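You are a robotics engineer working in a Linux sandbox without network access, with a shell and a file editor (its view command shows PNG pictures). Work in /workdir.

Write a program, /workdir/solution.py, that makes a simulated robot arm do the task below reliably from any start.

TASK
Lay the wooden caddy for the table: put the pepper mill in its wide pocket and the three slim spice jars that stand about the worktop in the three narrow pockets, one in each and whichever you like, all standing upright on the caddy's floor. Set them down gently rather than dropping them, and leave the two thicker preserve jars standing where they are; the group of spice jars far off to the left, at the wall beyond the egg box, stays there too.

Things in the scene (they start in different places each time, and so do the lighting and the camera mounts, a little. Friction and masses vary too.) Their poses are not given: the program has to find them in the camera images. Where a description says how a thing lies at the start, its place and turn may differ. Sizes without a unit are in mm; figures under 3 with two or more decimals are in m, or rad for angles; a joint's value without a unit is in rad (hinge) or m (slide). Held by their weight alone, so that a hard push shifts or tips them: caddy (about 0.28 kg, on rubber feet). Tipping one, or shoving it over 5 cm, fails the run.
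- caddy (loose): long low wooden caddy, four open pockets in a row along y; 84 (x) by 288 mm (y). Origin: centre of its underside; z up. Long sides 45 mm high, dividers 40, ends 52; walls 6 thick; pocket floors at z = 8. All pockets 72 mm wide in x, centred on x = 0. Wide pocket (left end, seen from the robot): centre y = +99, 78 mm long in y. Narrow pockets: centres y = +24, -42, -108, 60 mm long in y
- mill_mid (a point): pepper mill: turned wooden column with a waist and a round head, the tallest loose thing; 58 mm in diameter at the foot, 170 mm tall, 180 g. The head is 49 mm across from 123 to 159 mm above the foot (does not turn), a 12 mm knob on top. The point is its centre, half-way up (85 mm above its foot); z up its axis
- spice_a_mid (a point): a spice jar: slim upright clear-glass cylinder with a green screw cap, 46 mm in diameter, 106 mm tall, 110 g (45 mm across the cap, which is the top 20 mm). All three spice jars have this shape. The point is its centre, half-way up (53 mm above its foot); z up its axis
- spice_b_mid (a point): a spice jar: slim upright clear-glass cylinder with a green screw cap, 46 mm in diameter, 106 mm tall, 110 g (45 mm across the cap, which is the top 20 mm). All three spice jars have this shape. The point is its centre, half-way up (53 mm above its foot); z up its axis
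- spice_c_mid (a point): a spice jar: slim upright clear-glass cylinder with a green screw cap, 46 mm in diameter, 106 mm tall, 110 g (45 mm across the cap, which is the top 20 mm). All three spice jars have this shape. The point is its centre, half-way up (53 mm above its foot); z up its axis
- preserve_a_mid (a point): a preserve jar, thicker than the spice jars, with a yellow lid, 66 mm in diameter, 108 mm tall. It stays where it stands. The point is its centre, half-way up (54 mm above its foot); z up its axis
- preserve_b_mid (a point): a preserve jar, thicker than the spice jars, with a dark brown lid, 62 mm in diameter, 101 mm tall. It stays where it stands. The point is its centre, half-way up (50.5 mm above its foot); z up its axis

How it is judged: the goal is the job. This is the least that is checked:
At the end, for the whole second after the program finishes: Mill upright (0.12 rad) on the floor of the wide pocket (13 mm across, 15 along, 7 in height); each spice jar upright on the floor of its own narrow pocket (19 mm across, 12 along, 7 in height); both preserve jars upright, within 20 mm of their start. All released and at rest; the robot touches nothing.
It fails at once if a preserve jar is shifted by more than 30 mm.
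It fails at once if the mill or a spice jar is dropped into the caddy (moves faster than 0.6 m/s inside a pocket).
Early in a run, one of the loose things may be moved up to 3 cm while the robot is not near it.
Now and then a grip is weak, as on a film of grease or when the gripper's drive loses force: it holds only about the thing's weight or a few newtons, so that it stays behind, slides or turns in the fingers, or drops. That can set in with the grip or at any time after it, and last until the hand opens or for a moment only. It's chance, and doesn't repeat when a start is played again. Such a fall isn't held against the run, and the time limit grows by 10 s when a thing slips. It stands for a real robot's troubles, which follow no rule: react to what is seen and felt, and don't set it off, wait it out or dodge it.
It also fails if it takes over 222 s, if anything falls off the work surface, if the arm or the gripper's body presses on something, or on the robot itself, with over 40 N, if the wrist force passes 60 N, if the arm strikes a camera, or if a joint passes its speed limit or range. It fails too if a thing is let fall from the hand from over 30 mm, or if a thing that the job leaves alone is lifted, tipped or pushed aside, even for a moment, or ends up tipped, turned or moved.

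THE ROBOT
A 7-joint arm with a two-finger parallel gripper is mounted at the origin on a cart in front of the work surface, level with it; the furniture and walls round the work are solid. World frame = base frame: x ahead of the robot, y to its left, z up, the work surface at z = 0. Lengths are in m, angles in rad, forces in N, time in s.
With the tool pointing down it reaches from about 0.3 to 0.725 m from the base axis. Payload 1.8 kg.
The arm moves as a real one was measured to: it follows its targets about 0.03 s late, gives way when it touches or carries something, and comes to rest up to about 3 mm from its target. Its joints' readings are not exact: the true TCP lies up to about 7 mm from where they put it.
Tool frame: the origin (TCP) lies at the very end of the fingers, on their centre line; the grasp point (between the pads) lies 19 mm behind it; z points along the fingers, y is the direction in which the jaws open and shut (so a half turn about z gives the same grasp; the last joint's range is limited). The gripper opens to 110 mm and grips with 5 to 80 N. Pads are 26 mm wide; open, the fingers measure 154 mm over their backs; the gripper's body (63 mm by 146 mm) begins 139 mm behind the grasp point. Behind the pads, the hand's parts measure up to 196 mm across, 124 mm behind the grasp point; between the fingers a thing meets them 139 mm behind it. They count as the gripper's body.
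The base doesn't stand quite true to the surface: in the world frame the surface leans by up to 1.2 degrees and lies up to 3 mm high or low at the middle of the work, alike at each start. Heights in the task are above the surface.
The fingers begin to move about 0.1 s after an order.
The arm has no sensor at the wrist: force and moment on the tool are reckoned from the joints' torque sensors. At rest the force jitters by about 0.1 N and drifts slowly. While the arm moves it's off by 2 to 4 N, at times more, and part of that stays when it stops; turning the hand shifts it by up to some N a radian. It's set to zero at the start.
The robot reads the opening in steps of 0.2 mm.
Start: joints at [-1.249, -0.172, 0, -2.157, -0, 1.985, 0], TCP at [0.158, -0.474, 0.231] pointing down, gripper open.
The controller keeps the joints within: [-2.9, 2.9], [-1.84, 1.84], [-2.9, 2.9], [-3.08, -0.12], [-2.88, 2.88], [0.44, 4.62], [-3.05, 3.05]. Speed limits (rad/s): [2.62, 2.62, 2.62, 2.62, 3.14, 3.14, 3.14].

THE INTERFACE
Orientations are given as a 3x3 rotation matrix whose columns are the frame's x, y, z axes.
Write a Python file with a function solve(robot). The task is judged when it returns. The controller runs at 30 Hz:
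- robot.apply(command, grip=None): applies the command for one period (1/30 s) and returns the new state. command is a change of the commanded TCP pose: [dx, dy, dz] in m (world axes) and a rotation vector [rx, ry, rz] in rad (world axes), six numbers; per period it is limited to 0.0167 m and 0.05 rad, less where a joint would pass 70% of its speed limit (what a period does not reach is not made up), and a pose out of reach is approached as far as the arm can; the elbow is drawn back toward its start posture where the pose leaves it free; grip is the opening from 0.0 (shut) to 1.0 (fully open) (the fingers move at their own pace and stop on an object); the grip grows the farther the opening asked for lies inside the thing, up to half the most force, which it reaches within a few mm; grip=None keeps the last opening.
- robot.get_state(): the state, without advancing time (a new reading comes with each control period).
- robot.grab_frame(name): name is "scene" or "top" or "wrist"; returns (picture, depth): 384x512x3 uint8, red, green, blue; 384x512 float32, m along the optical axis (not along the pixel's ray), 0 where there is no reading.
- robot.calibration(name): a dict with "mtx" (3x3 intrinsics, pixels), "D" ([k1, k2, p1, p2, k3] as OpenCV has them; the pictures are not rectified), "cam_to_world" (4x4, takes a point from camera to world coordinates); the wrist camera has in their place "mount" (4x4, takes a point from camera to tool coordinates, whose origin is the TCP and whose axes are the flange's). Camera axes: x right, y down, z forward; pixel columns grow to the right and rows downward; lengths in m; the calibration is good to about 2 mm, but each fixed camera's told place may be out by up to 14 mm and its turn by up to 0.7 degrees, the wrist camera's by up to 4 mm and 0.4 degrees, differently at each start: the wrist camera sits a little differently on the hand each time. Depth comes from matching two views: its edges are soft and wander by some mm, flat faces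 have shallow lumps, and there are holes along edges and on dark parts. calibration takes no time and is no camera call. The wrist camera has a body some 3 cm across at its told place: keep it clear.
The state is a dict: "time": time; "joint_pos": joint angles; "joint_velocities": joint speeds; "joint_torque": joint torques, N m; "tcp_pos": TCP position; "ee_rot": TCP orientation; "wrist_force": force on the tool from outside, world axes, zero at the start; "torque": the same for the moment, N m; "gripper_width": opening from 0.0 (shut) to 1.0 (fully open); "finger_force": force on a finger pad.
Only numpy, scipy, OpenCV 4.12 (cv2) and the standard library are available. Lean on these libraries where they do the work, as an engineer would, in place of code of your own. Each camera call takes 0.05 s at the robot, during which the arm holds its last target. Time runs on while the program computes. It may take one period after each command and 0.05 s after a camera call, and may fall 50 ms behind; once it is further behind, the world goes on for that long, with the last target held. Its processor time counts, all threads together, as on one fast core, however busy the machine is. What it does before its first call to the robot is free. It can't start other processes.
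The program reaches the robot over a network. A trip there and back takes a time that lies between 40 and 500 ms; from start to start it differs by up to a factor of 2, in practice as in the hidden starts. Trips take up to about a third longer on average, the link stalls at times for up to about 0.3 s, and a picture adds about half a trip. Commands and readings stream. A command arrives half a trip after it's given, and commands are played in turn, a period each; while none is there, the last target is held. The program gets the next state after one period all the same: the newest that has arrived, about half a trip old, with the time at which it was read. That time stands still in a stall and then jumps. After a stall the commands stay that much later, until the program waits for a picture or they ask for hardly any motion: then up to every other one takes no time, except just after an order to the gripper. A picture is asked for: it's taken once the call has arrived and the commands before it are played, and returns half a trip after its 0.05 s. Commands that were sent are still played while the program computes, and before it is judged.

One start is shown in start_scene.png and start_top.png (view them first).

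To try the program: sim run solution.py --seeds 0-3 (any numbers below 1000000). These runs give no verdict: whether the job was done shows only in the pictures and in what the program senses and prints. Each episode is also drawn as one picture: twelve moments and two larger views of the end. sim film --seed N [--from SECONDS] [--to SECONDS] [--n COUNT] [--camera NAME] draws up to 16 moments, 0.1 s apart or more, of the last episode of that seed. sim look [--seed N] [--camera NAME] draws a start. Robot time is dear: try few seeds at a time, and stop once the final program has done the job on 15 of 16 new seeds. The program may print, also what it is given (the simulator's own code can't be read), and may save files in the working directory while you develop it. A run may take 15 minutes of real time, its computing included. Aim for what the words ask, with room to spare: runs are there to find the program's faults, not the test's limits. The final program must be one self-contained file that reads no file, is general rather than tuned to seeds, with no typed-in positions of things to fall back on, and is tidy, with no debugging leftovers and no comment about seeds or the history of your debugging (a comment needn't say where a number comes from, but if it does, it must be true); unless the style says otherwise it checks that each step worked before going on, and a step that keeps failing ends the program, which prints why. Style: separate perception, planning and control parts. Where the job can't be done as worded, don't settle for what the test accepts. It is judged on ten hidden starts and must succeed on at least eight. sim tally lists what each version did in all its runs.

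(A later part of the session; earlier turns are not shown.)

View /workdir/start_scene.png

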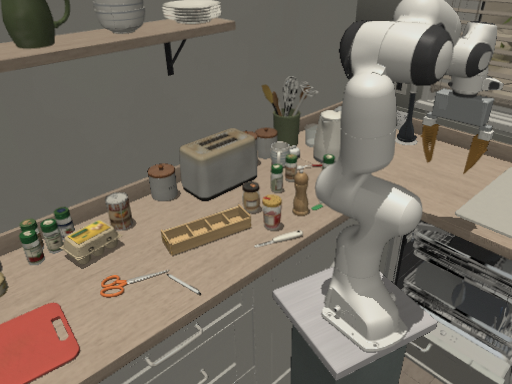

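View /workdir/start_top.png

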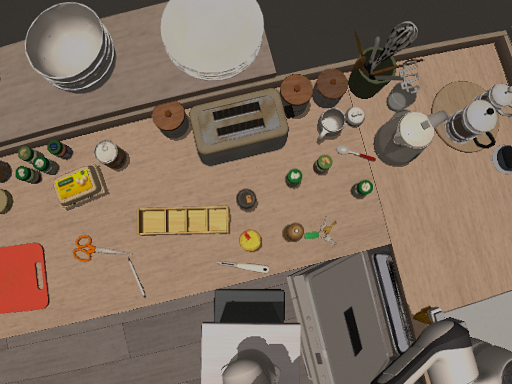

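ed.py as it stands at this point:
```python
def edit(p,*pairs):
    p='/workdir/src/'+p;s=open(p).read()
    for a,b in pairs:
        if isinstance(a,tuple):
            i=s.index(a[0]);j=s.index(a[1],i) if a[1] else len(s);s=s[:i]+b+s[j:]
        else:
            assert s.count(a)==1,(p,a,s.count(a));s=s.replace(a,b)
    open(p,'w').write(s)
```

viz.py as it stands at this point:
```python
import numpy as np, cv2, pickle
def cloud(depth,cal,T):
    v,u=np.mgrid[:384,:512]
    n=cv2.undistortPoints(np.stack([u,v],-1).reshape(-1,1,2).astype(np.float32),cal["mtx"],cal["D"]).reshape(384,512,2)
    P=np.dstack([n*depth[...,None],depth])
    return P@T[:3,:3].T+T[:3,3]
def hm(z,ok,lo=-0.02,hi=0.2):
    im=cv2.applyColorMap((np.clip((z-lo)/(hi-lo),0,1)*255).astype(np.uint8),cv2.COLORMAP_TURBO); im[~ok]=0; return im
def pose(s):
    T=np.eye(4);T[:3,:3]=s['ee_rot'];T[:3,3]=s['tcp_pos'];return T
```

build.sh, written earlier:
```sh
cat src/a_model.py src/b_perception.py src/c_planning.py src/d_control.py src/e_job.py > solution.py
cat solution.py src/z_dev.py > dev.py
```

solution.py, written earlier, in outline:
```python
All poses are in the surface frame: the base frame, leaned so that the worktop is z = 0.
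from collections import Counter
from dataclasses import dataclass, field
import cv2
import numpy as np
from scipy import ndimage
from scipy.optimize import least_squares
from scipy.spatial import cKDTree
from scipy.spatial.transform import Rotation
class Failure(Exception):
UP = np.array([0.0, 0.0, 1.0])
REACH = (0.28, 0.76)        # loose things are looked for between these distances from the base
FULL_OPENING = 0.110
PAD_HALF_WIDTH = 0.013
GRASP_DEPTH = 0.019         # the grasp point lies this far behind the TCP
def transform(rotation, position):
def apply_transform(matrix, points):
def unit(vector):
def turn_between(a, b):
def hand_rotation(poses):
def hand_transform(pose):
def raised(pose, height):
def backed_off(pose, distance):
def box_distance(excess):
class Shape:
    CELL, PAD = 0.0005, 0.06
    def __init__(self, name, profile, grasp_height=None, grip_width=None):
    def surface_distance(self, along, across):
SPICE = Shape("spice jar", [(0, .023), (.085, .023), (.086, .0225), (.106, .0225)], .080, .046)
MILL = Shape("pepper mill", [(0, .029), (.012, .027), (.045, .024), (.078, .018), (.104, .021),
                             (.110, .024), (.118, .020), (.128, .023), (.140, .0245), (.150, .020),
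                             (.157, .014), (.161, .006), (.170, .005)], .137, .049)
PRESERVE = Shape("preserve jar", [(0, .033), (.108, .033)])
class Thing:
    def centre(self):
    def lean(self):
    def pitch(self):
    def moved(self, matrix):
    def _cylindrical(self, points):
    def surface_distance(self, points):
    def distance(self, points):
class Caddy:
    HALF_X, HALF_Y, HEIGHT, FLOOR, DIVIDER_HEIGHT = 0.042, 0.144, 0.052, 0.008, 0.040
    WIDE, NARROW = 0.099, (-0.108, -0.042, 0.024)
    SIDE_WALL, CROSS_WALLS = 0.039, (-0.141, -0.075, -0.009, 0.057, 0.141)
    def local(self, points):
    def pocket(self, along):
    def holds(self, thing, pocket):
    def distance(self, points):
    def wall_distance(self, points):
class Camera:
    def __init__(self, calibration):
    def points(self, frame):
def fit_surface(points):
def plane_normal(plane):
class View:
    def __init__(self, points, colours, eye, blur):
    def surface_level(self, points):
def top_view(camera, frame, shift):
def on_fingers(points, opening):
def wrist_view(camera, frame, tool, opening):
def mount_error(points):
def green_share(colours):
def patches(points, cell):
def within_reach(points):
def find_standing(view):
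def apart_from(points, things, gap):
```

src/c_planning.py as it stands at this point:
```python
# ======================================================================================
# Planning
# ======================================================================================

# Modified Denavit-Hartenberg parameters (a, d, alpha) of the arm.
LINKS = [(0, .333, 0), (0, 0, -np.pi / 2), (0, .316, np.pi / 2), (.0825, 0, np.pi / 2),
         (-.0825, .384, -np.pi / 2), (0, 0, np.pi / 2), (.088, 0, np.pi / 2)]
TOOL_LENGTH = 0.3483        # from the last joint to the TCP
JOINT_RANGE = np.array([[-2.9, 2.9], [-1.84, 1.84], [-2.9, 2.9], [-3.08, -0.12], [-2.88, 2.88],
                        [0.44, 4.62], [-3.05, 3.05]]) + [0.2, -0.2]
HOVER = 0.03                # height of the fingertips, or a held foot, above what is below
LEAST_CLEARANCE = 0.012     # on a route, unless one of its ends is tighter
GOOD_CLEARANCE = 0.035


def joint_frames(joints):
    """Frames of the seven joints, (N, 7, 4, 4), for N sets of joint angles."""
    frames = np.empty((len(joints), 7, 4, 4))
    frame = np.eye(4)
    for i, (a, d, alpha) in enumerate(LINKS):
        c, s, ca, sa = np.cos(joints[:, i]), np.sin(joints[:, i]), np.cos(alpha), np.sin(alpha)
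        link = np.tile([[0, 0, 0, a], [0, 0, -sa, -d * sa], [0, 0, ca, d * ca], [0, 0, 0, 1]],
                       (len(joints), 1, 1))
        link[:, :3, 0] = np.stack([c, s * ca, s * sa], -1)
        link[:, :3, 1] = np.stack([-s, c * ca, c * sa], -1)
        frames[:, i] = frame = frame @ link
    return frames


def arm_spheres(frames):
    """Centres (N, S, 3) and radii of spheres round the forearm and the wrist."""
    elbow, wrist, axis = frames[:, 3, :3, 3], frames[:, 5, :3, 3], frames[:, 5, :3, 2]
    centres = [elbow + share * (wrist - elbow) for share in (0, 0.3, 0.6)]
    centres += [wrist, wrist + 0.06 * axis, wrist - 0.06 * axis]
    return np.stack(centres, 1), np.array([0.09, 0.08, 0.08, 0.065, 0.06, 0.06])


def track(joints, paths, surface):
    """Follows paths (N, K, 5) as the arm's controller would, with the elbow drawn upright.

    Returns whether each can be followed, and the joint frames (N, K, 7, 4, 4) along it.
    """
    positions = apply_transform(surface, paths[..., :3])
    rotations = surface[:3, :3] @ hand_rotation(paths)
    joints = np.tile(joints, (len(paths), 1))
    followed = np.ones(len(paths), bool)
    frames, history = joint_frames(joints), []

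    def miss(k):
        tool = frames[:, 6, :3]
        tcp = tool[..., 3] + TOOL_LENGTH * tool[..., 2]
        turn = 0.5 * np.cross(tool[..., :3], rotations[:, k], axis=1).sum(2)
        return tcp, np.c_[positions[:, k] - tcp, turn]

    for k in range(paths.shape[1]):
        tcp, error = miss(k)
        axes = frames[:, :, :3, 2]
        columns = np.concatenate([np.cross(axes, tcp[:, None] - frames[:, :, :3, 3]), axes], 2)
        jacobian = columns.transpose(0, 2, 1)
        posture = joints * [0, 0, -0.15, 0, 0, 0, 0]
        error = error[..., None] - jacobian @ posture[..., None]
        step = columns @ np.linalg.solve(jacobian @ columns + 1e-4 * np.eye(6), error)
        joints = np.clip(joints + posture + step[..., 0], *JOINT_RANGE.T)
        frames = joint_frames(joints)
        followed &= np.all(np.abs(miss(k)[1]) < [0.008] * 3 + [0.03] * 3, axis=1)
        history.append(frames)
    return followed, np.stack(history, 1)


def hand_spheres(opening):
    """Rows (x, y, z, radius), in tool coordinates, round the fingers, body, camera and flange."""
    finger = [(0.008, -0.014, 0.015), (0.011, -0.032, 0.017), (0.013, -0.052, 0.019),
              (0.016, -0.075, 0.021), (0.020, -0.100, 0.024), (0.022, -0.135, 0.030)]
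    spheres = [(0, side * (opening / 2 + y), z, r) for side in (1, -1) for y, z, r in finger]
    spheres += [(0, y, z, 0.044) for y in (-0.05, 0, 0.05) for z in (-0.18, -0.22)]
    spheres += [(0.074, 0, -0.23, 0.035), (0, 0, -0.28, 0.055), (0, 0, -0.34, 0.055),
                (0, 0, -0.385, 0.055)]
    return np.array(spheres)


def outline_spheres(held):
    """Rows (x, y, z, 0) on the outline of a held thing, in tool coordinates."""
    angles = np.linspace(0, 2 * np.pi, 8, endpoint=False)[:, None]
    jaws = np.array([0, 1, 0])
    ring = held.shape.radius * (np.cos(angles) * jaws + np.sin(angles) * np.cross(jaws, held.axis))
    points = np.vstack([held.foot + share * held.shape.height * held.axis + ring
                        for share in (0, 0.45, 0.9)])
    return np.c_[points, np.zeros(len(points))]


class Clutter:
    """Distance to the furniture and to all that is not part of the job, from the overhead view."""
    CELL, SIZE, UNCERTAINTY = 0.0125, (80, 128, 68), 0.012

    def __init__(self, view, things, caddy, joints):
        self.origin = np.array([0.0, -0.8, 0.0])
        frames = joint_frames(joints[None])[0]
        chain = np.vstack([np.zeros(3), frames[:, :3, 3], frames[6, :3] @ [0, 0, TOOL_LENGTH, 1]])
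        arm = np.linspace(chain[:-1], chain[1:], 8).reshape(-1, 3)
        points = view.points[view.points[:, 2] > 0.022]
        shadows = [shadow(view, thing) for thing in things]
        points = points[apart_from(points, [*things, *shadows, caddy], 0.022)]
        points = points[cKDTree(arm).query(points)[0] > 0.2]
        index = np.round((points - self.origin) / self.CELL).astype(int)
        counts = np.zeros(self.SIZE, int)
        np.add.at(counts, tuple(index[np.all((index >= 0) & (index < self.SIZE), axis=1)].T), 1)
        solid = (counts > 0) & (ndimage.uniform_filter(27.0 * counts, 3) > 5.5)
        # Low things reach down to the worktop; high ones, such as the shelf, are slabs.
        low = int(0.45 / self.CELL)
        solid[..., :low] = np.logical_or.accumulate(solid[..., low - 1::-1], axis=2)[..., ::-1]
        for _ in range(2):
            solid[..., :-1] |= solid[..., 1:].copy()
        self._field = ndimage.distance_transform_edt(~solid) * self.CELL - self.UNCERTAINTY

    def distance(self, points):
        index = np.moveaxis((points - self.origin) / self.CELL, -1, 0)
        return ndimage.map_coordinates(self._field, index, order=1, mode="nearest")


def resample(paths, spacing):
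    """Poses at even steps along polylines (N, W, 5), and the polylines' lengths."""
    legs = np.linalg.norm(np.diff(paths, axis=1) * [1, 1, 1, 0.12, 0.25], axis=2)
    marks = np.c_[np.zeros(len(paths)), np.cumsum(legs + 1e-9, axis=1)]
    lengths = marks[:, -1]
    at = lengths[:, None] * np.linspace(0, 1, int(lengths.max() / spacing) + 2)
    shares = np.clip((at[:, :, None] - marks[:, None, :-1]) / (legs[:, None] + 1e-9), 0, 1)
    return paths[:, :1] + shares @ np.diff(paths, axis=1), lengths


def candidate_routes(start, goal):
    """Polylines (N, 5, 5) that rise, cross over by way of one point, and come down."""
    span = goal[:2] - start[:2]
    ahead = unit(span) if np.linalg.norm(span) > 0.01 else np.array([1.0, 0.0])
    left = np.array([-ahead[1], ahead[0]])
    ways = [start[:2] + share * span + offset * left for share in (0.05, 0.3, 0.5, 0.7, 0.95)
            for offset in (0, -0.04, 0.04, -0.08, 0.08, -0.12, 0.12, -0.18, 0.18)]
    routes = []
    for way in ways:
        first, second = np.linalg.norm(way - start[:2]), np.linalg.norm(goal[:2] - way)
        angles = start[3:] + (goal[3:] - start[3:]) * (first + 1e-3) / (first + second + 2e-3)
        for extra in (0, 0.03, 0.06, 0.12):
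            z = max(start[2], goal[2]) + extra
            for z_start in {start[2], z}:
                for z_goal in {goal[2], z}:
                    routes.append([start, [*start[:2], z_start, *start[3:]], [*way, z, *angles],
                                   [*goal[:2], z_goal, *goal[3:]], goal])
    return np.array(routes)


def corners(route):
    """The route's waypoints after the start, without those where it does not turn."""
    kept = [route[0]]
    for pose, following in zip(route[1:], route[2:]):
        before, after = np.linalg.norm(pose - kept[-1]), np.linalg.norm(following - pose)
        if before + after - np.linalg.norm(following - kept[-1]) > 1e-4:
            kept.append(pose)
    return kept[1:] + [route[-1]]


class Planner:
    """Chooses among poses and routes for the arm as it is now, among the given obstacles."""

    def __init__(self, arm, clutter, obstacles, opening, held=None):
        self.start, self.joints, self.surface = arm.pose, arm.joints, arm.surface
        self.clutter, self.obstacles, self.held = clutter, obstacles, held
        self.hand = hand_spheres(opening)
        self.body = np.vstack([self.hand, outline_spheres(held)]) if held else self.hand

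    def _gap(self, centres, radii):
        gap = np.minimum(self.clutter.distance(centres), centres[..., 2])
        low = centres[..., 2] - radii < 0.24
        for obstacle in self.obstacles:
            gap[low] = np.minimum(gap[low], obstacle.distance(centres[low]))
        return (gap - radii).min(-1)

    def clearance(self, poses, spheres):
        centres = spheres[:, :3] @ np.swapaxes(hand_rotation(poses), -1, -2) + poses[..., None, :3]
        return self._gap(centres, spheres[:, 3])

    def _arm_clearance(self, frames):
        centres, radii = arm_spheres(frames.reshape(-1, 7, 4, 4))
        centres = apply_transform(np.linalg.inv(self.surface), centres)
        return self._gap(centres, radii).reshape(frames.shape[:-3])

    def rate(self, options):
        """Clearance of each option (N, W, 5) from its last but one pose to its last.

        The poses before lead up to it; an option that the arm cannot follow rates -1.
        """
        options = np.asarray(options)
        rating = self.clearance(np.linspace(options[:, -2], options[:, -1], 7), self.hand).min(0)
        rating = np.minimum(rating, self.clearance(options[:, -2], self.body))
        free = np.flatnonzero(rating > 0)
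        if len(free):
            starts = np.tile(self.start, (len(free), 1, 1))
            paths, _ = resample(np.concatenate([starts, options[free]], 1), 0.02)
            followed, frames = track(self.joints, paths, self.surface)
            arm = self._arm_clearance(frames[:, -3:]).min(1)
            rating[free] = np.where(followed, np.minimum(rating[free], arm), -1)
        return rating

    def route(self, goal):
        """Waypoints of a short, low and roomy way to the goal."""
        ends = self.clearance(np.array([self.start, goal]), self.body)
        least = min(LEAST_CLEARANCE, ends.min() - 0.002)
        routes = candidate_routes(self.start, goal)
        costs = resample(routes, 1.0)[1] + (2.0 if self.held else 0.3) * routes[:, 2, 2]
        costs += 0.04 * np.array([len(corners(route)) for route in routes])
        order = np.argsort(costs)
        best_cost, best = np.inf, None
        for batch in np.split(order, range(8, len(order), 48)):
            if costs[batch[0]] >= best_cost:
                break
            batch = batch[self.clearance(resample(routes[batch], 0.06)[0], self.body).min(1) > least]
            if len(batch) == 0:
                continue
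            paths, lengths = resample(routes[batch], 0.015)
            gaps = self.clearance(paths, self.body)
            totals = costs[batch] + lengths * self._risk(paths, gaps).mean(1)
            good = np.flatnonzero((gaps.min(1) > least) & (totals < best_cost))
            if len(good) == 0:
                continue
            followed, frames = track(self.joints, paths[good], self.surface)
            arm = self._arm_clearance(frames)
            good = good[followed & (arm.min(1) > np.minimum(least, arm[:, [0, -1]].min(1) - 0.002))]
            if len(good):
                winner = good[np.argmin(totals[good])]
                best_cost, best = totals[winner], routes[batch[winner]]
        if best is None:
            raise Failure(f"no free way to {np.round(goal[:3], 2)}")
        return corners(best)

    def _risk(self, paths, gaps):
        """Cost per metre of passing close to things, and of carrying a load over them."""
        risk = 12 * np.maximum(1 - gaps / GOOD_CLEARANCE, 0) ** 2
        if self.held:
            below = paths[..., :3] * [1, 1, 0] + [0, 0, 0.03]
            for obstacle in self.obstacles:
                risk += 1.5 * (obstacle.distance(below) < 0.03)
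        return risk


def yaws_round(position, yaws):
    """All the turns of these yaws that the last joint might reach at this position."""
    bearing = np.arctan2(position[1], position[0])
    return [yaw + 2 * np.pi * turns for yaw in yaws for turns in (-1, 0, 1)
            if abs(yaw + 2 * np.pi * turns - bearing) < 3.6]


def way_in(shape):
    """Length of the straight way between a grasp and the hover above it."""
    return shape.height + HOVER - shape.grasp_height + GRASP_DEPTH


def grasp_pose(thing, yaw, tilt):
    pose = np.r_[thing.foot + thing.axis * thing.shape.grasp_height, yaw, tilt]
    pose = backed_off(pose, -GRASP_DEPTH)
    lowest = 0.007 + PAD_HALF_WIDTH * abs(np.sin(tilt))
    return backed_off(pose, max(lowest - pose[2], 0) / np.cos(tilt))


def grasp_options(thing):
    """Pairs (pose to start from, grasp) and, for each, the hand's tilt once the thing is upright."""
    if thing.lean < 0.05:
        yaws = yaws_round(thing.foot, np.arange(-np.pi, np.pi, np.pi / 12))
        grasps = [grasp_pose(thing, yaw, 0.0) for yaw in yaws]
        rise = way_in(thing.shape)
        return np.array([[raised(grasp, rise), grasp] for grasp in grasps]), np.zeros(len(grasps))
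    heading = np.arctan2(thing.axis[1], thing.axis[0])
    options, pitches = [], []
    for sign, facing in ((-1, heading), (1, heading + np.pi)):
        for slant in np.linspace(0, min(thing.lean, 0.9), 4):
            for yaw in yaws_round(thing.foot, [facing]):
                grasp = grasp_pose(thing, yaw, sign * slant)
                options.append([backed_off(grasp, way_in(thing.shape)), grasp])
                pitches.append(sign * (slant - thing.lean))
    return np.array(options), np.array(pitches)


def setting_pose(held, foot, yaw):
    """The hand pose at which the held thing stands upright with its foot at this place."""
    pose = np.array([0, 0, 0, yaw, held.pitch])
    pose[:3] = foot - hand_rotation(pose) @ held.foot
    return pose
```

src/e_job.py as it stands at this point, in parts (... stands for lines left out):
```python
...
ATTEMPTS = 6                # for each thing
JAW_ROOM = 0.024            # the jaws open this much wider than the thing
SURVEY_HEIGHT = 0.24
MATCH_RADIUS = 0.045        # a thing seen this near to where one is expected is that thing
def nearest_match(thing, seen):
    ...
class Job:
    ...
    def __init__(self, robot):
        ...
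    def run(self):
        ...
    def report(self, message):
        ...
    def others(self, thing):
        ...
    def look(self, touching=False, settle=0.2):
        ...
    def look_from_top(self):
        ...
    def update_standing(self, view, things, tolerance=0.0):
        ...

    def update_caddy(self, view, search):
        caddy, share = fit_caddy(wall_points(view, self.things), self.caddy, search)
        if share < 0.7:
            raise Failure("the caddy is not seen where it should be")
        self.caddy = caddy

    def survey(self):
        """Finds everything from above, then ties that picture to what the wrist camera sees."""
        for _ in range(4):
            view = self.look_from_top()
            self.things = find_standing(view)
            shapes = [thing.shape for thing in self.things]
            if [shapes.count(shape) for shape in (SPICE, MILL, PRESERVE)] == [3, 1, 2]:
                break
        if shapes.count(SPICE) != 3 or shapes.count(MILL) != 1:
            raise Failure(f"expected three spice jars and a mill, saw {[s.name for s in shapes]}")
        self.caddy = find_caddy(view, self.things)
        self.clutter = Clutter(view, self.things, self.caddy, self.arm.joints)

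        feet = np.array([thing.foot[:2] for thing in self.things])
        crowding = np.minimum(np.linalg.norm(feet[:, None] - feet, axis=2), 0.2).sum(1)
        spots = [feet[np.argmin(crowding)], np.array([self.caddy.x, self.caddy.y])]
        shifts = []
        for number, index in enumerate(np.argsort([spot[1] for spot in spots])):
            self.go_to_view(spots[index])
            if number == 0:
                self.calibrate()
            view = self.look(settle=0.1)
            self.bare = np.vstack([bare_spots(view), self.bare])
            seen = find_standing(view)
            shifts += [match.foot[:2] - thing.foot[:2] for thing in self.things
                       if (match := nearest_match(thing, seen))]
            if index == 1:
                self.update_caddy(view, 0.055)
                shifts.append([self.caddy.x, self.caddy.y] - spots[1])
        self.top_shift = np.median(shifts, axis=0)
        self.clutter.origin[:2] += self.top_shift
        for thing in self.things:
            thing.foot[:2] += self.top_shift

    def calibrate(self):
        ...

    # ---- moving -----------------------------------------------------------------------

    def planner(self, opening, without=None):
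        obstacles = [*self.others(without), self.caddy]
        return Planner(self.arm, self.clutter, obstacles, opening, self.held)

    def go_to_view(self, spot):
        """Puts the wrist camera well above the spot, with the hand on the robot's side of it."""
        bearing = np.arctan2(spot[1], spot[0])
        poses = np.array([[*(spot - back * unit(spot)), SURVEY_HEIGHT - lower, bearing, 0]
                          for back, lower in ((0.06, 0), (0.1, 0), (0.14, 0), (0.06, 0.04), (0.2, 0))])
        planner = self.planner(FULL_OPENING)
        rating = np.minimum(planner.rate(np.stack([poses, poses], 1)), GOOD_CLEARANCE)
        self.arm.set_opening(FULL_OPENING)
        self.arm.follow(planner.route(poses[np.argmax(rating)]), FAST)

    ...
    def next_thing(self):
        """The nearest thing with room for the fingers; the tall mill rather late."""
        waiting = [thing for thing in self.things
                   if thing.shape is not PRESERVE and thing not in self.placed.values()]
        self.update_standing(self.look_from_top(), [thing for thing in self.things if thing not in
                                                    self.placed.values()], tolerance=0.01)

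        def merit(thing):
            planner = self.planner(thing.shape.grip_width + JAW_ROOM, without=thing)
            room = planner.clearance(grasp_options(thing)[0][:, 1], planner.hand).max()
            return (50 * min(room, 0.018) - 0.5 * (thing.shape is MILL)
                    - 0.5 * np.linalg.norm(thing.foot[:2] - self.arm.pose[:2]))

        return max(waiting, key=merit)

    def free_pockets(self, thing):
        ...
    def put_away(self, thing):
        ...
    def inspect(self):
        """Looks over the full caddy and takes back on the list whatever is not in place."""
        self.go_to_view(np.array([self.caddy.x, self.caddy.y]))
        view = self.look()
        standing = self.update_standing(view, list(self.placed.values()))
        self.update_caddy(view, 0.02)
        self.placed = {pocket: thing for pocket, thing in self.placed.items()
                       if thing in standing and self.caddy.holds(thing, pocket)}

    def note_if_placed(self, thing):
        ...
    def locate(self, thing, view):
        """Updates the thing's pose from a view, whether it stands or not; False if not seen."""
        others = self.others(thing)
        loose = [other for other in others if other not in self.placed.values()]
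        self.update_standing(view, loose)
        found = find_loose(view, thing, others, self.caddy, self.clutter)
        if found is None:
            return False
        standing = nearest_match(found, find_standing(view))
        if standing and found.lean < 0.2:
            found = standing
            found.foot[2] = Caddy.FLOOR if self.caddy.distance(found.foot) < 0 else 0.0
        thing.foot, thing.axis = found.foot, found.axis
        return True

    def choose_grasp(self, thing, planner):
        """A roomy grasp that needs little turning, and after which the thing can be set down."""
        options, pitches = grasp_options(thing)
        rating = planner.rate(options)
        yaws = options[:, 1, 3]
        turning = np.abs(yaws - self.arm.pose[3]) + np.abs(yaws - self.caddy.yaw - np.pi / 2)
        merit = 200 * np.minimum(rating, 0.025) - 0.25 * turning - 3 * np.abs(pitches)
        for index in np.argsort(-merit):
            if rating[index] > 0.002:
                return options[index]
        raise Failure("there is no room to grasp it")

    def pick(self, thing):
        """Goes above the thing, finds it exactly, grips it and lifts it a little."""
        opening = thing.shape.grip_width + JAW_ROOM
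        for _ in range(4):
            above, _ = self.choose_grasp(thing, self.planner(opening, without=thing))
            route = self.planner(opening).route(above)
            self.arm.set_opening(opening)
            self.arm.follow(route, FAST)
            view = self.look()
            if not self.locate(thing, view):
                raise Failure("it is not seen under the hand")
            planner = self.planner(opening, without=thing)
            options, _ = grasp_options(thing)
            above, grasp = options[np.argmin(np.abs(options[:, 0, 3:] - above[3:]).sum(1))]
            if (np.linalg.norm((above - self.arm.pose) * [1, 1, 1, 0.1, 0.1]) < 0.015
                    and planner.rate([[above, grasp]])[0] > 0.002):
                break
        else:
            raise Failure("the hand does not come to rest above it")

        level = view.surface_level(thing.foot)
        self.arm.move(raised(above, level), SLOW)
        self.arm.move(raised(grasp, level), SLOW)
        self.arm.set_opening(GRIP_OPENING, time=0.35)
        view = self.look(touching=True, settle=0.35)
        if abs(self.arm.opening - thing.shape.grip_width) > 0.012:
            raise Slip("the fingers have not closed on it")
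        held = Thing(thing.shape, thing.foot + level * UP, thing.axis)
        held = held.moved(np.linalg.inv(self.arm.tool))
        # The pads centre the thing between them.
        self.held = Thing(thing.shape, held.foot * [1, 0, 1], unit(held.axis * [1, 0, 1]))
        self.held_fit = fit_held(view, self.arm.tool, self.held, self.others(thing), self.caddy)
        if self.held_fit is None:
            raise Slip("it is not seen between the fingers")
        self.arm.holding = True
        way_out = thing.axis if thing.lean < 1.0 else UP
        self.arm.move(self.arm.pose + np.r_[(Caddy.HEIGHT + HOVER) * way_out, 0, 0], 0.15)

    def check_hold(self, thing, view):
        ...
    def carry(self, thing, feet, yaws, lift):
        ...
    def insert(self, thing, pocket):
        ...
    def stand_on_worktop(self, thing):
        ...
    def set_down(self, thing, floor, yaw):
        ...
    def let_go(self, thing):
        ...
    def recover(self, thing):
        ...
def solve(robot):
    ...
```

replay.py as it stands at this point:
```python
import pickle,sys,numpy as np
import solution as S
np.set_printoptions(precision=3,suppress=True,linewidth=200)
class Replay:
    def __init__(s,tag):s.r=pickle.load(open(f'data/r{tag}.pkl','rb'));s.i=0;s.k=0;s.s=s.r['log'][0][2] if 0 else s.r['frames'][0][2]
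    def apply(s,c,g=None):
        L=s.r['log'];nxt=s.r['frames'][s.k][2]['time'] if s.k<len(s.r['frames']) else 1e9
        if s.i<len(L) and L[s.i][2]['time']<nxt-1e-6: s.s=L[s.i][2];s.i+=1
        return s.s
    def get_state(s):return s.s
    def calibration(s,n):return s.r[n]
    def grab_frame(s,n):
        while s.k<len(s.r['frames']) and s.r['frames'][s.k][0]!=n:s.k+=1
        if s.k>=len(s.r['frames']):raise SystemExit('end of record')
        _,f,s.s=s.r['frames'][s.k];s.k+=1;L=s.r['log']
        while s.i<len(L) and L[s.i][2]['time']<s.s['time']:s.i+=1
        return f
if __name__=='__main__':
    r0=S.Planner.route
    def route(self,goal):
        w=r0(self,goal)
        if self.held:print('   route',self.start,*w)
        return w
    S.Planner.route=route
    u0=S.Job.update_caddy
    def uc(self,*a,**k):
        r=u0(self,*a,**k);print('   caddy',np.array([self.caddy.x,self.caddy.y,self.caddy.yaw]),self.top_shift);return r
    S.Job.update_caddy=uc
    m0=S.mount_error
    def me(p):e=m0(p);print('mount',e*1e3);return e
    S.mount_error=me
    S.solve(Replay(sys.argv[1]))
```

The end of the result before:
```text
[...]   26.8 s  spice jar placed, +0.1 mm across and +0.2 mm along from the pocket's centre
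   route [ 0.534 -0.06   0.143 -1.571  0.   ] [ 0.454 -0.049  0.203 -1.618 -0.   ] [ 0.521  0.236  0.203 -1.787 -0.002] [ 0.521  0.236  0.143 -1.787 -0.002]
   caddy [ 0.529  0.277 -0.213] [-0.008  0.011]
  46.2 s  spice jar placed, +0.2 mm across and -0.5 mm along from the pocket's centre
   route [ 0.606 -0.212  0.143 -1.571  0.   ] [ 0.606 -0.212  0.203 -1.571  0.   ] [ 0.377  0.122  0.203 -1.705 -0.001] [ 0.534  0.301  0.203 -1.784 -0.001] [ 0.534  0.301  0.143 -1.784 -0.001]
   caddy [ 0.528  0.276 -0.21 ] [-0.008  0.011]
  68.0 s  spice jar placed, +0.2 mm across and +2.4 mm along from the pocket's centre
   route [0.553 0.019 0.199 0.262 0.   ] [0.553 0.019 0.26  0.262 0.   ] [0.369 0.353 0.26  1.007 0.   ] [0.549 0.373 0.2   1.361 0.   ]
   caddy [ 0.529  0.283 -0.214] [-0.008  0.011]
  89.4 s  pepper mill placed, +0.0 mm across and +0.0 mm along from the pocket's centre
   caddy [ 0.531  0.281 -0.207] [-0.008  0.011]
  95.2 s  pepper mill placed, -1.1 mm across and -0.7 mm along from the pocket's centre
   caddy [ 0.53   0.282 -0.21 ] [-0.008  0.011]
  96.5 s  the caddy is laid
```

```bash
cd /workdir; python3 - <<'E'
from ed import edit
edit('c_planning.py',
(("def candidate_routes","def corners"),'''def candidate_routes(start, goal):
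    """Polylines (N, 6, 5) that rise, cross over by way of up to two points, and come down."""
    span = goal[:2] - start[:2]
    ahead = unit(span) if np.linalg.norm(span) > 0.01 else np.array([1.0, 0.0])
    left = np.array([-ahead[1], ahead[0]])

    def ways(*shares):
        return [start[:2] + share * span + offset * left for share in shares
                for offset in (0, -0.04, 0.04, -0.08, 0.08, -0.12, 0.12, -0.18, 0.18)]

    crossings = [(way, way, extra) for way in ways(0.05, 0.3, 0.5, 0.7, 0.95)
                 for extra in (0, 0.03, 0.06, 0.12)]
    crossings += [(first, second, 0) for first in ways(0, 0.3) for second in ways(0.7, 1)]
    routes = []
    for first, second, extra in crossings:
        track_xy = np.array([start[:2], start[:2], first, second, goal[:2], goal[:2]])
        covered = np.cumsum([0, 0, *np.linalg.norm(np.diff(track_xy[1:5], axis=0), axis=1) + 1e-4, 0])
        angles = start[3:] + np.outer(covered / covered[-1], goal[3:] - start[3:])
        z = max(start[2], goal[2]) + extra
        for z_start in [start[2], z][:1 + (z > start[2] + 0.01)]:
            for z_goal in [goal[2], z][:1 + (z > goal[2] + 0.01)]:
                routes.append(np.c_[track_xy, [start[2], z_start, z, z, z_goal, goal[2]], angles])
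    return np.array(routes)


'''),
("(2.0 if self.held else 0.3) * routes[:, 2, 2]\n        costs += 0.04 * np.array([len(corners(route)) for route in routes])\n",
 "(8.0 if self.held else 0.3) * routes[:, 2, 2]\n        costs += 0.04 * np.sum(np.abs(np.diff(routes, axis=1)).sum(2) > 0.005, axis=1)\n"),
('and of carrying a load over them."""','and of a load over them or near the edge."""'),
("            for obstacle in self.obstacles:\n                risk +=","            risk += 6 * np.maximum(1 - self.clutter.room_to_edge(below) / 0.1, 0)\n            for obstacle in self.obstacles:\n                risk +="),
("        self._field = ndimage","""        void = np.zeros(self.SIZE[:2], bool)
        points = view.points[view.points[:, 2] < -0.05]
        # Where the rays to these points pass the worktop's level, there is no worktop.
        points = view.eye + (points - view.eye) * (view.eye[2] / (view.eye[2] - points[:, 2:]))
        void[tuple(self._cells(points)[:2])] = True
        self._edge = ndimage.distance_transform_edt(~ndimage.binary_opening(void)) * self.CELL
        self._field = ndimage"""),
("""        index = np.round((points - self.origin) / self.CELL).astype(int)
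        counts = np.zeros(self.SIZE, int)
        np.add.at(counts, tuple(index[np.all((index >= 0) & (index < self.SIZE), axis=1)].T), 1)
""","""        counts = np.zeros(self.SIZE, int)
        np.add.at(counts, tuple(self._cells(points)), 1)
"""),
("""    def distance(self, points):
        index = np.moveaxis((points - self.origin) / self.CELL, -1, 0)
        return ndimage.map_coordinates(self._field, index, order=1, mode="nearest")
""","""    def _index(self, points):
        return np.moveaxis((points - self.origin) / self.CELL, -1, 0)

    def _cells(self, points):
        cells = np.round(self._index(points)).astype(int)
        return cells[:, np.all((cells.T >= 0) & (cells.T < self.SIZE), axis=1)]

    def distance(self, points):
        return ndimage.map_coordinates(self._field, self._index(points), order=1, mode="nearest")

    def room_to_edge(self, points):
        return ndimage.map_coordinates(self._edge, self._index(points)[:2], order=1, mode="nearest")
"""))
edit('e_job.py',
("    def survey(self):",'''    def refresh(self, view, without=None):
        """Follows the neighbours and the caddy if the view shows that they have been moved."""
        loose = [other for other in self.others(without) if other not in self.placed.values()]
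        self.update_standing(view, loose, tolerance=view.blur / 3)
        caddy, share = fit_caddy(wall_points(view, self.things), self.caddy, 0.035)
        if share > 0.85 and np.hypot(caddy.x - self.caddy.x, caddy.y - self.caddy.y) > 0.01:
            self.caddy = caddy

    def survey(self):'''),
("""        self.update_standing(self.look_from_top(), [thing for thing in self.things if thing not in
                                                    self.placed.values()], tolerance=0.01)
""","""        self.refresh(self.look_from_top())
"""),
(("        others = self.others(thing)\n        loose","    def choose_grasp"),'''        self.refresh(view, without=thing)
        others = self.others(thing)
        standing = [seen for seen in find_standing(view) if not nearest_match(seen, others)]
        found = nearest_match(thing, standing)
        found = find_loose(view, thing, others, self.caddy, self.clutter) or found
        if found is None:
            return False
        if found.lean < 0.2 and (match := nearest_match(found, standing)):
            floor = Caddy.FLOOR if self.caddy.distance(match.foot) < 0 else 0.0
            found = Thing(thing.shape, match.foot + floor * UP)
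        thing.foot, thing.axis = found.foot, found.axis
        return True

'''),
("        self.arm.holding = True\n","        self.refresh(self.look_from_top(), without=thing)\n        self.arm.holding = True\n"),
("""    def go_to_view(self, spot):""","""    def go_to_view(self, spot, yaw=None):"""),
("""        bearing = np.arctan2(spot[1], spot[0])
        poses = np.array([[*(spot - back * unit(spot)), SURVEY_HEIGHT - lower, bearing, 0]
                          for back, lower in ((0.06, 0), (0.1, 0), (0.14, 0), (0.06, 0.04), (0.2, 0))])
""","""        yaw = np.arctan2(spot[1], spot[0]) if yaw is None else yaw
        ahead = np.array([np.cos(yaw), np.sin(yaw)])
        poses = np.array([[*(spot - back * ahead), SURVEY_HEIGHT, yaw, 0]
                          for back in (0.05, 0.08, 0.11, 0.14, 0.2)])
"""),
("self.go_to_view(spots[index])","self.go_to_view(spots[index], self.caddy.yaw if index == 1 else None)"),
("self.go_to_view(np.array([self.caddy.x, self.caddy.y]))","self.go_to_view(self.caddy.pocket(0.01)[:2], self.caddy.yaw)"),
)
edit('z_dev.py',('    tag = ','''    L = rec["log"]; prev = None
    for i, (c, g, s) in enumerate(L):
        odd = 0.5 < s["finger_force"] < 36 and all(x[1] is None for x in L[max(0, i - 40):i + 1])
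        if odd and not prev: print("  weak force at %.2f: %.1f N, width %.1f" % (s["time"], s["finger_force"], s["gripper_width"] * 110))
        prev = odd
    tag = '''))
E
sh build.sh; export OMP_NUM_THREADS=1; python3 replay.py 0989 | grep -v caddy; sim run dev.py --seeds 10-15
```

```text
mount [-2.766  1.041  0.   ]
  28.7 s  spice jar: there is no room to set it down
  34.0 s  spice jar: the thing has slipped out of the hand
  41.2 s  spice jar: the thing has slipped out of the hand
  46.2 s  spice jar has moved 70 mm in the hand
  46.2 s  spice jar: there is no room to set it down
  53.5 s  spice jar: the thing has slipped out of the hand
  63.0 s  spice jar: the thing has slipped out of the hand
seed 10: ran (1.87 s, 0.05 s of it while the program computed)
  peaks (forces smoothed over 0.04 s; joint_speed as a share of its limit): {'wrist_N': 0.05, 'joint_speed': 0.0}
  printed:
       0.4 s  stopped: the caddy is not in the overhead picture
    record 4904
seed 11: ran (99.19 s, 3.76 s of it while the program computed)
  peaks (forces smoothed over 0.04 s; joint_speed as a share of its limit): {'wrist_N': 9.04, 'joint_speed': 0.41}
  printed:
      14.9 s  spice jar: the thing has slipped out of the hand
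      31.4 s  spice jar placed, +1.6 mm across and -0.4 mm along from the pocket's centre
      49.2 s  spice jar placed, +1.2 mm across and +1.8 mm along from the pocket's centre
      70.0 s  spice jar has moved 4 mm in the hand
      71.4 s  spice jar has moved 2 mm in the hand
      74.1 s  spice jar placed, +1.9 mm across and +1.0 mm along from the pocket's centre
      94.5 s  pepper mill placed, +2.4 mm across and -0.6 mm along from the pocket's centre
      97.5 s  the caddy is laid
      weak force at 58.68: 15.0 N, width 43.0
    record 8166
seed 12: ran (1.85 s)
  peaks (forces smoothed over 0.04 s; joint_speed as a share of its limit): {'wrist_N': 0.05, 'joint_speed': 0.0}
  printed:
       0.4 s  stopped: the caddy is not in the overhead picture
    record 2056
seed 13: ran (63.14 s, 2.85 s of it while the program computed)
  peaks (forces smoothed over 0.04 s; joint_speed as a share of its limit): {'wrist_N': 5.39, 'joint_speed': 0.41}
  printed:
      25.0 s  spice jar placed, +0.5 mm across and +2.1 mm along from the pocket's centre
      42.8 s  spice jar placed, +1.0 mm across and -0.2 mm along from the pocket's centre
      43.7 s  spice jar: there is no room to grasp it
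      50.3 s  spice jar found at [0.605 0.398 0.053], leaning by 0.00 rad
      50.3 s  spice jar: there is no room to grasp it
      53.1 s  spice jar: there is no room to grasp it
      55.8 s  spice jar: there is no room to grasp it
      58.6 s  spice jar: there is no room to grasp it
      61.4 s  spice jar: there is no room to grasp it
      61.4 s  stopped: the spice jar is not in the caddy after 6 attempts
    record 5282
seed 14: ran (77.79 s, 3.3 s of it while the program computed)
  peaks (forces smoothed over 0.04 s; joint_speed as a share of its limit): {'wrist_N': 5.08, 'joint_speed': 0.45}
  printed:
      21.1 s  spice jar placed, +0.6 mm across and +0.4 mm along from the pocket's centre
      37.4 s  spice jar placed, -0.8 mm across and +0.1 mm along from the pocket's centre
      53.7 s  spice jar placed, +0.3 mm across and -0.8 mm along from the pocket's centre
      73.4 s  pepper mill placed, +1.7 mm across and -2.8 mm along from the pocket's centre
      76.2 s  the caddy is laid
    record 0185
seed 15: ran (81.58 s, 3.42 s of it while the program computed)
  peaks (forces smoothed over 0.04 s; joint_speed as a share of its limit): {'wrist_N': 7.72, 'joint_speed': 0.26}
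  printed:
      24.3 s  spice jar placed, -0.6 mm across and +1.3 mm along from the pocket's centre
      43.2 s  spice jar placed, +0.1 mm across and +0.4 mm along from the pocket's centre
      64.2 s  spice jar placed, -0.3 mm across and +0.3 mm along from the pocket's centre
      71.7 s  pepper mill: there is no room to set it down
      73.4 s  pepper mill: there is no room to set it down
      75.0 s  pepper mill: there is no room to set it down
      76.7 s  pepper mill: there is no room to set it down
      78.3 s  pepper mill: there is no room to set it down
      80.0 s  pepper mill: there is no room to set it down
      80.0 s  stopped: the pepper mill is not in the caddy after 6 attempts
    record 9514
seed 11 drawn, picture: /workdir/pics/film_10_11.png
seed 13 drawn, picture: /workdir/pics/film_10_13.png
seed 14 drawn, picture: /workdir/pics/film_10_14.png
seed 15 drawn, picture: /workdir/pics/film_10_15.png
6 run
```

```bash
cd /workdir; python3 - <<'E'
s=open('replay.py').read()
s=s.replace("        while s.k<len(s.r['frames']) and s.r['frames'][s.k][0]!=n:s.k+=1\n","        if n=='top' and s.k<len(s.r['frames']) and s.r['frames'][s.k][0]!=n:return [f for f in s.r['frames'][:s.k] if f[0]=='top'][-1][1]\n        while s.k<len(s.r['frames']) and s.r['frames'][s.k][0]!=n:s.k+=1\n")
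open('replay.py','w').write(s)
E
cat > t5.py <<'E'
from solution import *
import pickle,glob
from viz import hm
np.set_printoptions(precision=3,suppress=True,linewidth=200)
ims=[];ims2=[]
for fn in sorted(glob.glob('data/r*.pkl')):
    r=pickle.load(open(fn,'rb'));top=Camera(r['top']);v=top_view(top,r['frames'][0][1],np.zeros(2));th=find_standing(v)
    P=v.points[within_reach(v.points)];im=np.zeros((250,500,3),'u1')
    P=P[np.argsort(P[:,2])];col=hm(P[:,2:3],np.ones((len(P),1),bool),0,.06)[:,0]
    for p,c in zip(P,col):cv2.circle(im,(int((.5-p[1])/.002),int((.8-p[0])/.002)),1,c.tolist(),-1)
    cv2.putText(im,fn,(5,240),0,.6,(255,255,255));ims.append(im)
    try:print(fn,len(th),find_caddy(v,th))
    except Failure as e:print(fn,len(th),e)
    if fn[6:10] in('5282','9514'):
        cl=Clutter(v,th,find_caddy(v,th),r['frames'][0][2]['joint_pos']);F=cl._field
        ims2.append(np.hstack([hm(F[::-1,j,::-1].T,F[::-1,j,::-1].T>0,0,.2) for j in(80,88,93,97,101)]))
cv2.imwrite('m.png',np.vstack([np.hstack(ims[i:i+4]) for i in(0,4)]));cv2.imwrite('m2.png',cv2.resize(np.vstack(ims2),None,fx=4,fy=4,interpolation=0))
E
export OMP_NUM_THREADS=1; python3 t5.py; python3 -c "
import pickle,numpy as np
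np.set_printoptions(precision=1,suppress=True)
L=pickle.load(open('data/r8166.pkl','rb'))['log']
for c,g,s in L[::2]:
    if 13<s['time']<15.2 or 56.5<s['time']<60: print('%.2f'%s['time'],g,s['tcp_pos']*1e3,s['wrist_force'],'%.1f %.1f'%(s['gripper_width']*110,s['finger_force']))
"
```

View /workdir/m.png

View /workdir/m2.png

```text
data/r0185.pkl 6 Caddy(x=np.float64(0.5306347956028636), y=np.float64(-0.2502431257175366), yaw=np.float64(0.14965990696040712))
data/r0845.pkl 6 Caddy(x=np.float64(0.46927178602016173), y=np.float64(-0.20985253665848405), yaw=np.float64(0.1955237527991279))
data/r0989.pkl 6 Caddy(x=np.float64(0.539288318210968), y=np.float64(0.26845522979525277), yaw=np.float64(-0.19121507222609044))
data/r2056.pkl 6 the caddy is not in the overhead picture
data/r4904.pkl 6 the caddy is not in the overhead picture
data/r5282.pkl 6 Caddy(x=np.float64(0.45731142292034593), y=np.float64(-0.18195313567369512), yaw=np.float64(-0.14254787251435616))
data/r8166.pkl 6 Caddy(x=np.float64(0.48798169465051744), y=np.float64(0.18922741787535957), yaw=np.float64(-0.17996045767325622))
data/r9514.pkl 6 Caddy(x=np.float64(0.5557425720475614), y=np.float64(0.24827018642248422), yaw=np.float64(-0.19058424520794054))
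13.87 None [611.1  26.8  62.9] [1.6 0.6 0.3] 43.4 9.3
13.93 None [611.1  26.8  62.9] [1.6 0.7 0.4] 43.4 9.3
14.00 None [611.1  26.8  62.9] [1.7 0.6 0.2] 43.4 9.3
14.07 None [611.1  26.8  62.9] [1.6 0.5 0.4] 43.4 9.3
14.13 None [611.1  26.8  62.9] [1.8 0.5 0.3] 43.4 9.3
14.20 None [611.1  26.8  62.9] [1.7 0.5 0.4] 43.4 9.3
14.27 None [611.1  26.8  63. ] [ 1.7  0.8 -0.9] 43.4 9.3
14.33 None [611.5  26.7  63.9] [ 1.2  0.7 -2.1] 43.4 9.3
14.40 None [612.2  26.7  67.2] [ 1.1  0.  -0.9] 43.4 9.3
14.47 None [612.4  26.6  73.5] [ 0.7  0.8 -1.3] 43.2 9.3
14.53 None [612.3  26.6  82.5] [ 1.6 -0.6 -1.6] 42.7 9.3
14.60 None [612.3  26.6  93.2] [ 1.7  0.9 -1. ] 42.4 9.3
14.67 None [612.1  26.5 104. ] [1.5 0.2 0.7] 40.7 9.2
14.73 None [612.   26.5 114.5] [1.4 0.9 0. ] 33.0 0.0
14.80 None [611.9  26.5 124.1] [1.2 0.6 1.6] 30.7 0.0
14.87 None [611.7  26.5 132.5] [1.4 1.6 0.8] 30.2 0.0
14.93 None [611.5  26.5 139.2] [ 0.7 -0.   1.3] 30.1 0.0
15.00 None [611.4  26.5 143.8] [0.9 0.4 1.1] 30.1 0.0
15.07 None [611.3  26.5 146.1] [1.4 1.  1.8] 30.1 0.0
57.48 None [ 551.4 -387.3   60.2] [0.7 1.5 0.3] 43.0 15.0
57.53 None [ 551.4 -387.3   60.2] [0.6 1.4 0.3] 43.0 15.0
57.60 None [ 551.4 -387.3   60.2] [0.7 1.5 0.4] 43.0 15.0
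57.67 None [ 551.4 -387.3   60.2] [0.7 1.5 0.2] 43.0 15.0
57.73 None [ 551.4 -387.3   60.2] [0.6 1.5 0.2] 43.0 15.0
57.79 None [ 551.4 -387.3   60.2] [0.7 1.6 0.2] 43.0 15.0
57.87 None [ 551.4 -387.4   60.2] [ 0.8  1.5 -0.2] 43.0 15.0
57.93 None [ 551.5 -387.4   60.5] [ 0.4  1.4 -1.7] 43.0 15.0
58.00 None [ 551.9 -387.8   62.2] [ 1.2  2.6 -2. ] 43.0 15.0
58.07 None [ 552.3 -388.2   66.6] [ 1.2  1.2 -2.5] 43.0 15.0
58.13 None [ 552.3 -388.2   74.5] [ 1.2  2.1 -2.4] 43.0 15.0
58.20 None [ 552.2 -388.2   85. ] [ 1.6  1.  -1.4] 43.0 15.0
58.27 None [ 552.1 -388.1   96.2] [ 1.7  1.9 -1.1] 43.0 15.0
58.55 None [ 551.5 -387.9  134.2] [1.5 1.1 0.4] 43.0 15.0
58.62 None [ 551.4 -387.8  139.6] [ 1.4  1.5 -0.1] 43.0 15.0
58.68 None [ 551.2 -387.7  142.7] [1.3 1.2 0.8] 43.0 15.0
58.75 None [ 551.1 -387.6  143.3] [ 1.5  1.  -0.7] 43.0 15.0
58.82 None [ 550.9 -387.5  142.6] [ 0.6  1.3 -1.1] 43.0 15.0
58.89 None [ 550.7 -387.4  141.8] [ 0.1  1.1 -1.3] 43.0 15.0
58.95 None [ 550.7 -387.4  141.7] [-0.1  1.2 -0.6] 43.0 15.0
59.02 None [ 550.7 -387.2  141.7] [ 0.5  0.2 -0.2] 43.0 15.0
59.08 None [ 549.6 -385.8  141.4] [ 1.4  0.2 -0.1] 43.0 15.0
59.15 None [ 546.9 -382.3  141.3] [ 1.9 -0.3 -1. ] 43.0 15.0
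59.22 None [ 542.9 -377.   141.5] [ 1.9  0.5 -0.7] 43.0 15.0
59.27 None [ 538.3 -371.1  142.1] [ 1.6  1.  -1.7] 43.0 15.0
59.35 None [ 531.2 -362.3  142.8] [2.  0.2 0.2] 43.0 15.0
59.42 None [ 523.2 -352.   143.1] [ 1.   0.8 -0.7] 43.0 15.0
59.48 None [ 516.5 -343.2  143. ] [ 1.   1.  -0.7] 43.0 15.0
59.55 None [ 508.3 -332.4  143. ] [ 1.3  1.3 -0.4] 43.0 15.0
59.62 None [ 499.6 -321.1  143. ] [ 0.8  1.7 -0.6] 43.0 15.0
59.69 None [ 489.3 -308.1  143.3] [ 1.5  0.5 -0. ] 43.0 15.0
59.74 None [ 482.3 -299.3  143.5] [ 1.1  1.6 -0.7] 43.0 15.0
59.82 None [ 472.  -286.2  143.7] [ 1.5  1.9 -0.6] 43.0 15.0
59.88 None [ 463.1 -274.9  143.8] [ 1.   1.9 -1.7] 43.0 15.0
59.96 None [ 453.6 -262.8  143.8] [0.6 2.4 0.2] 43.0 15.0
```

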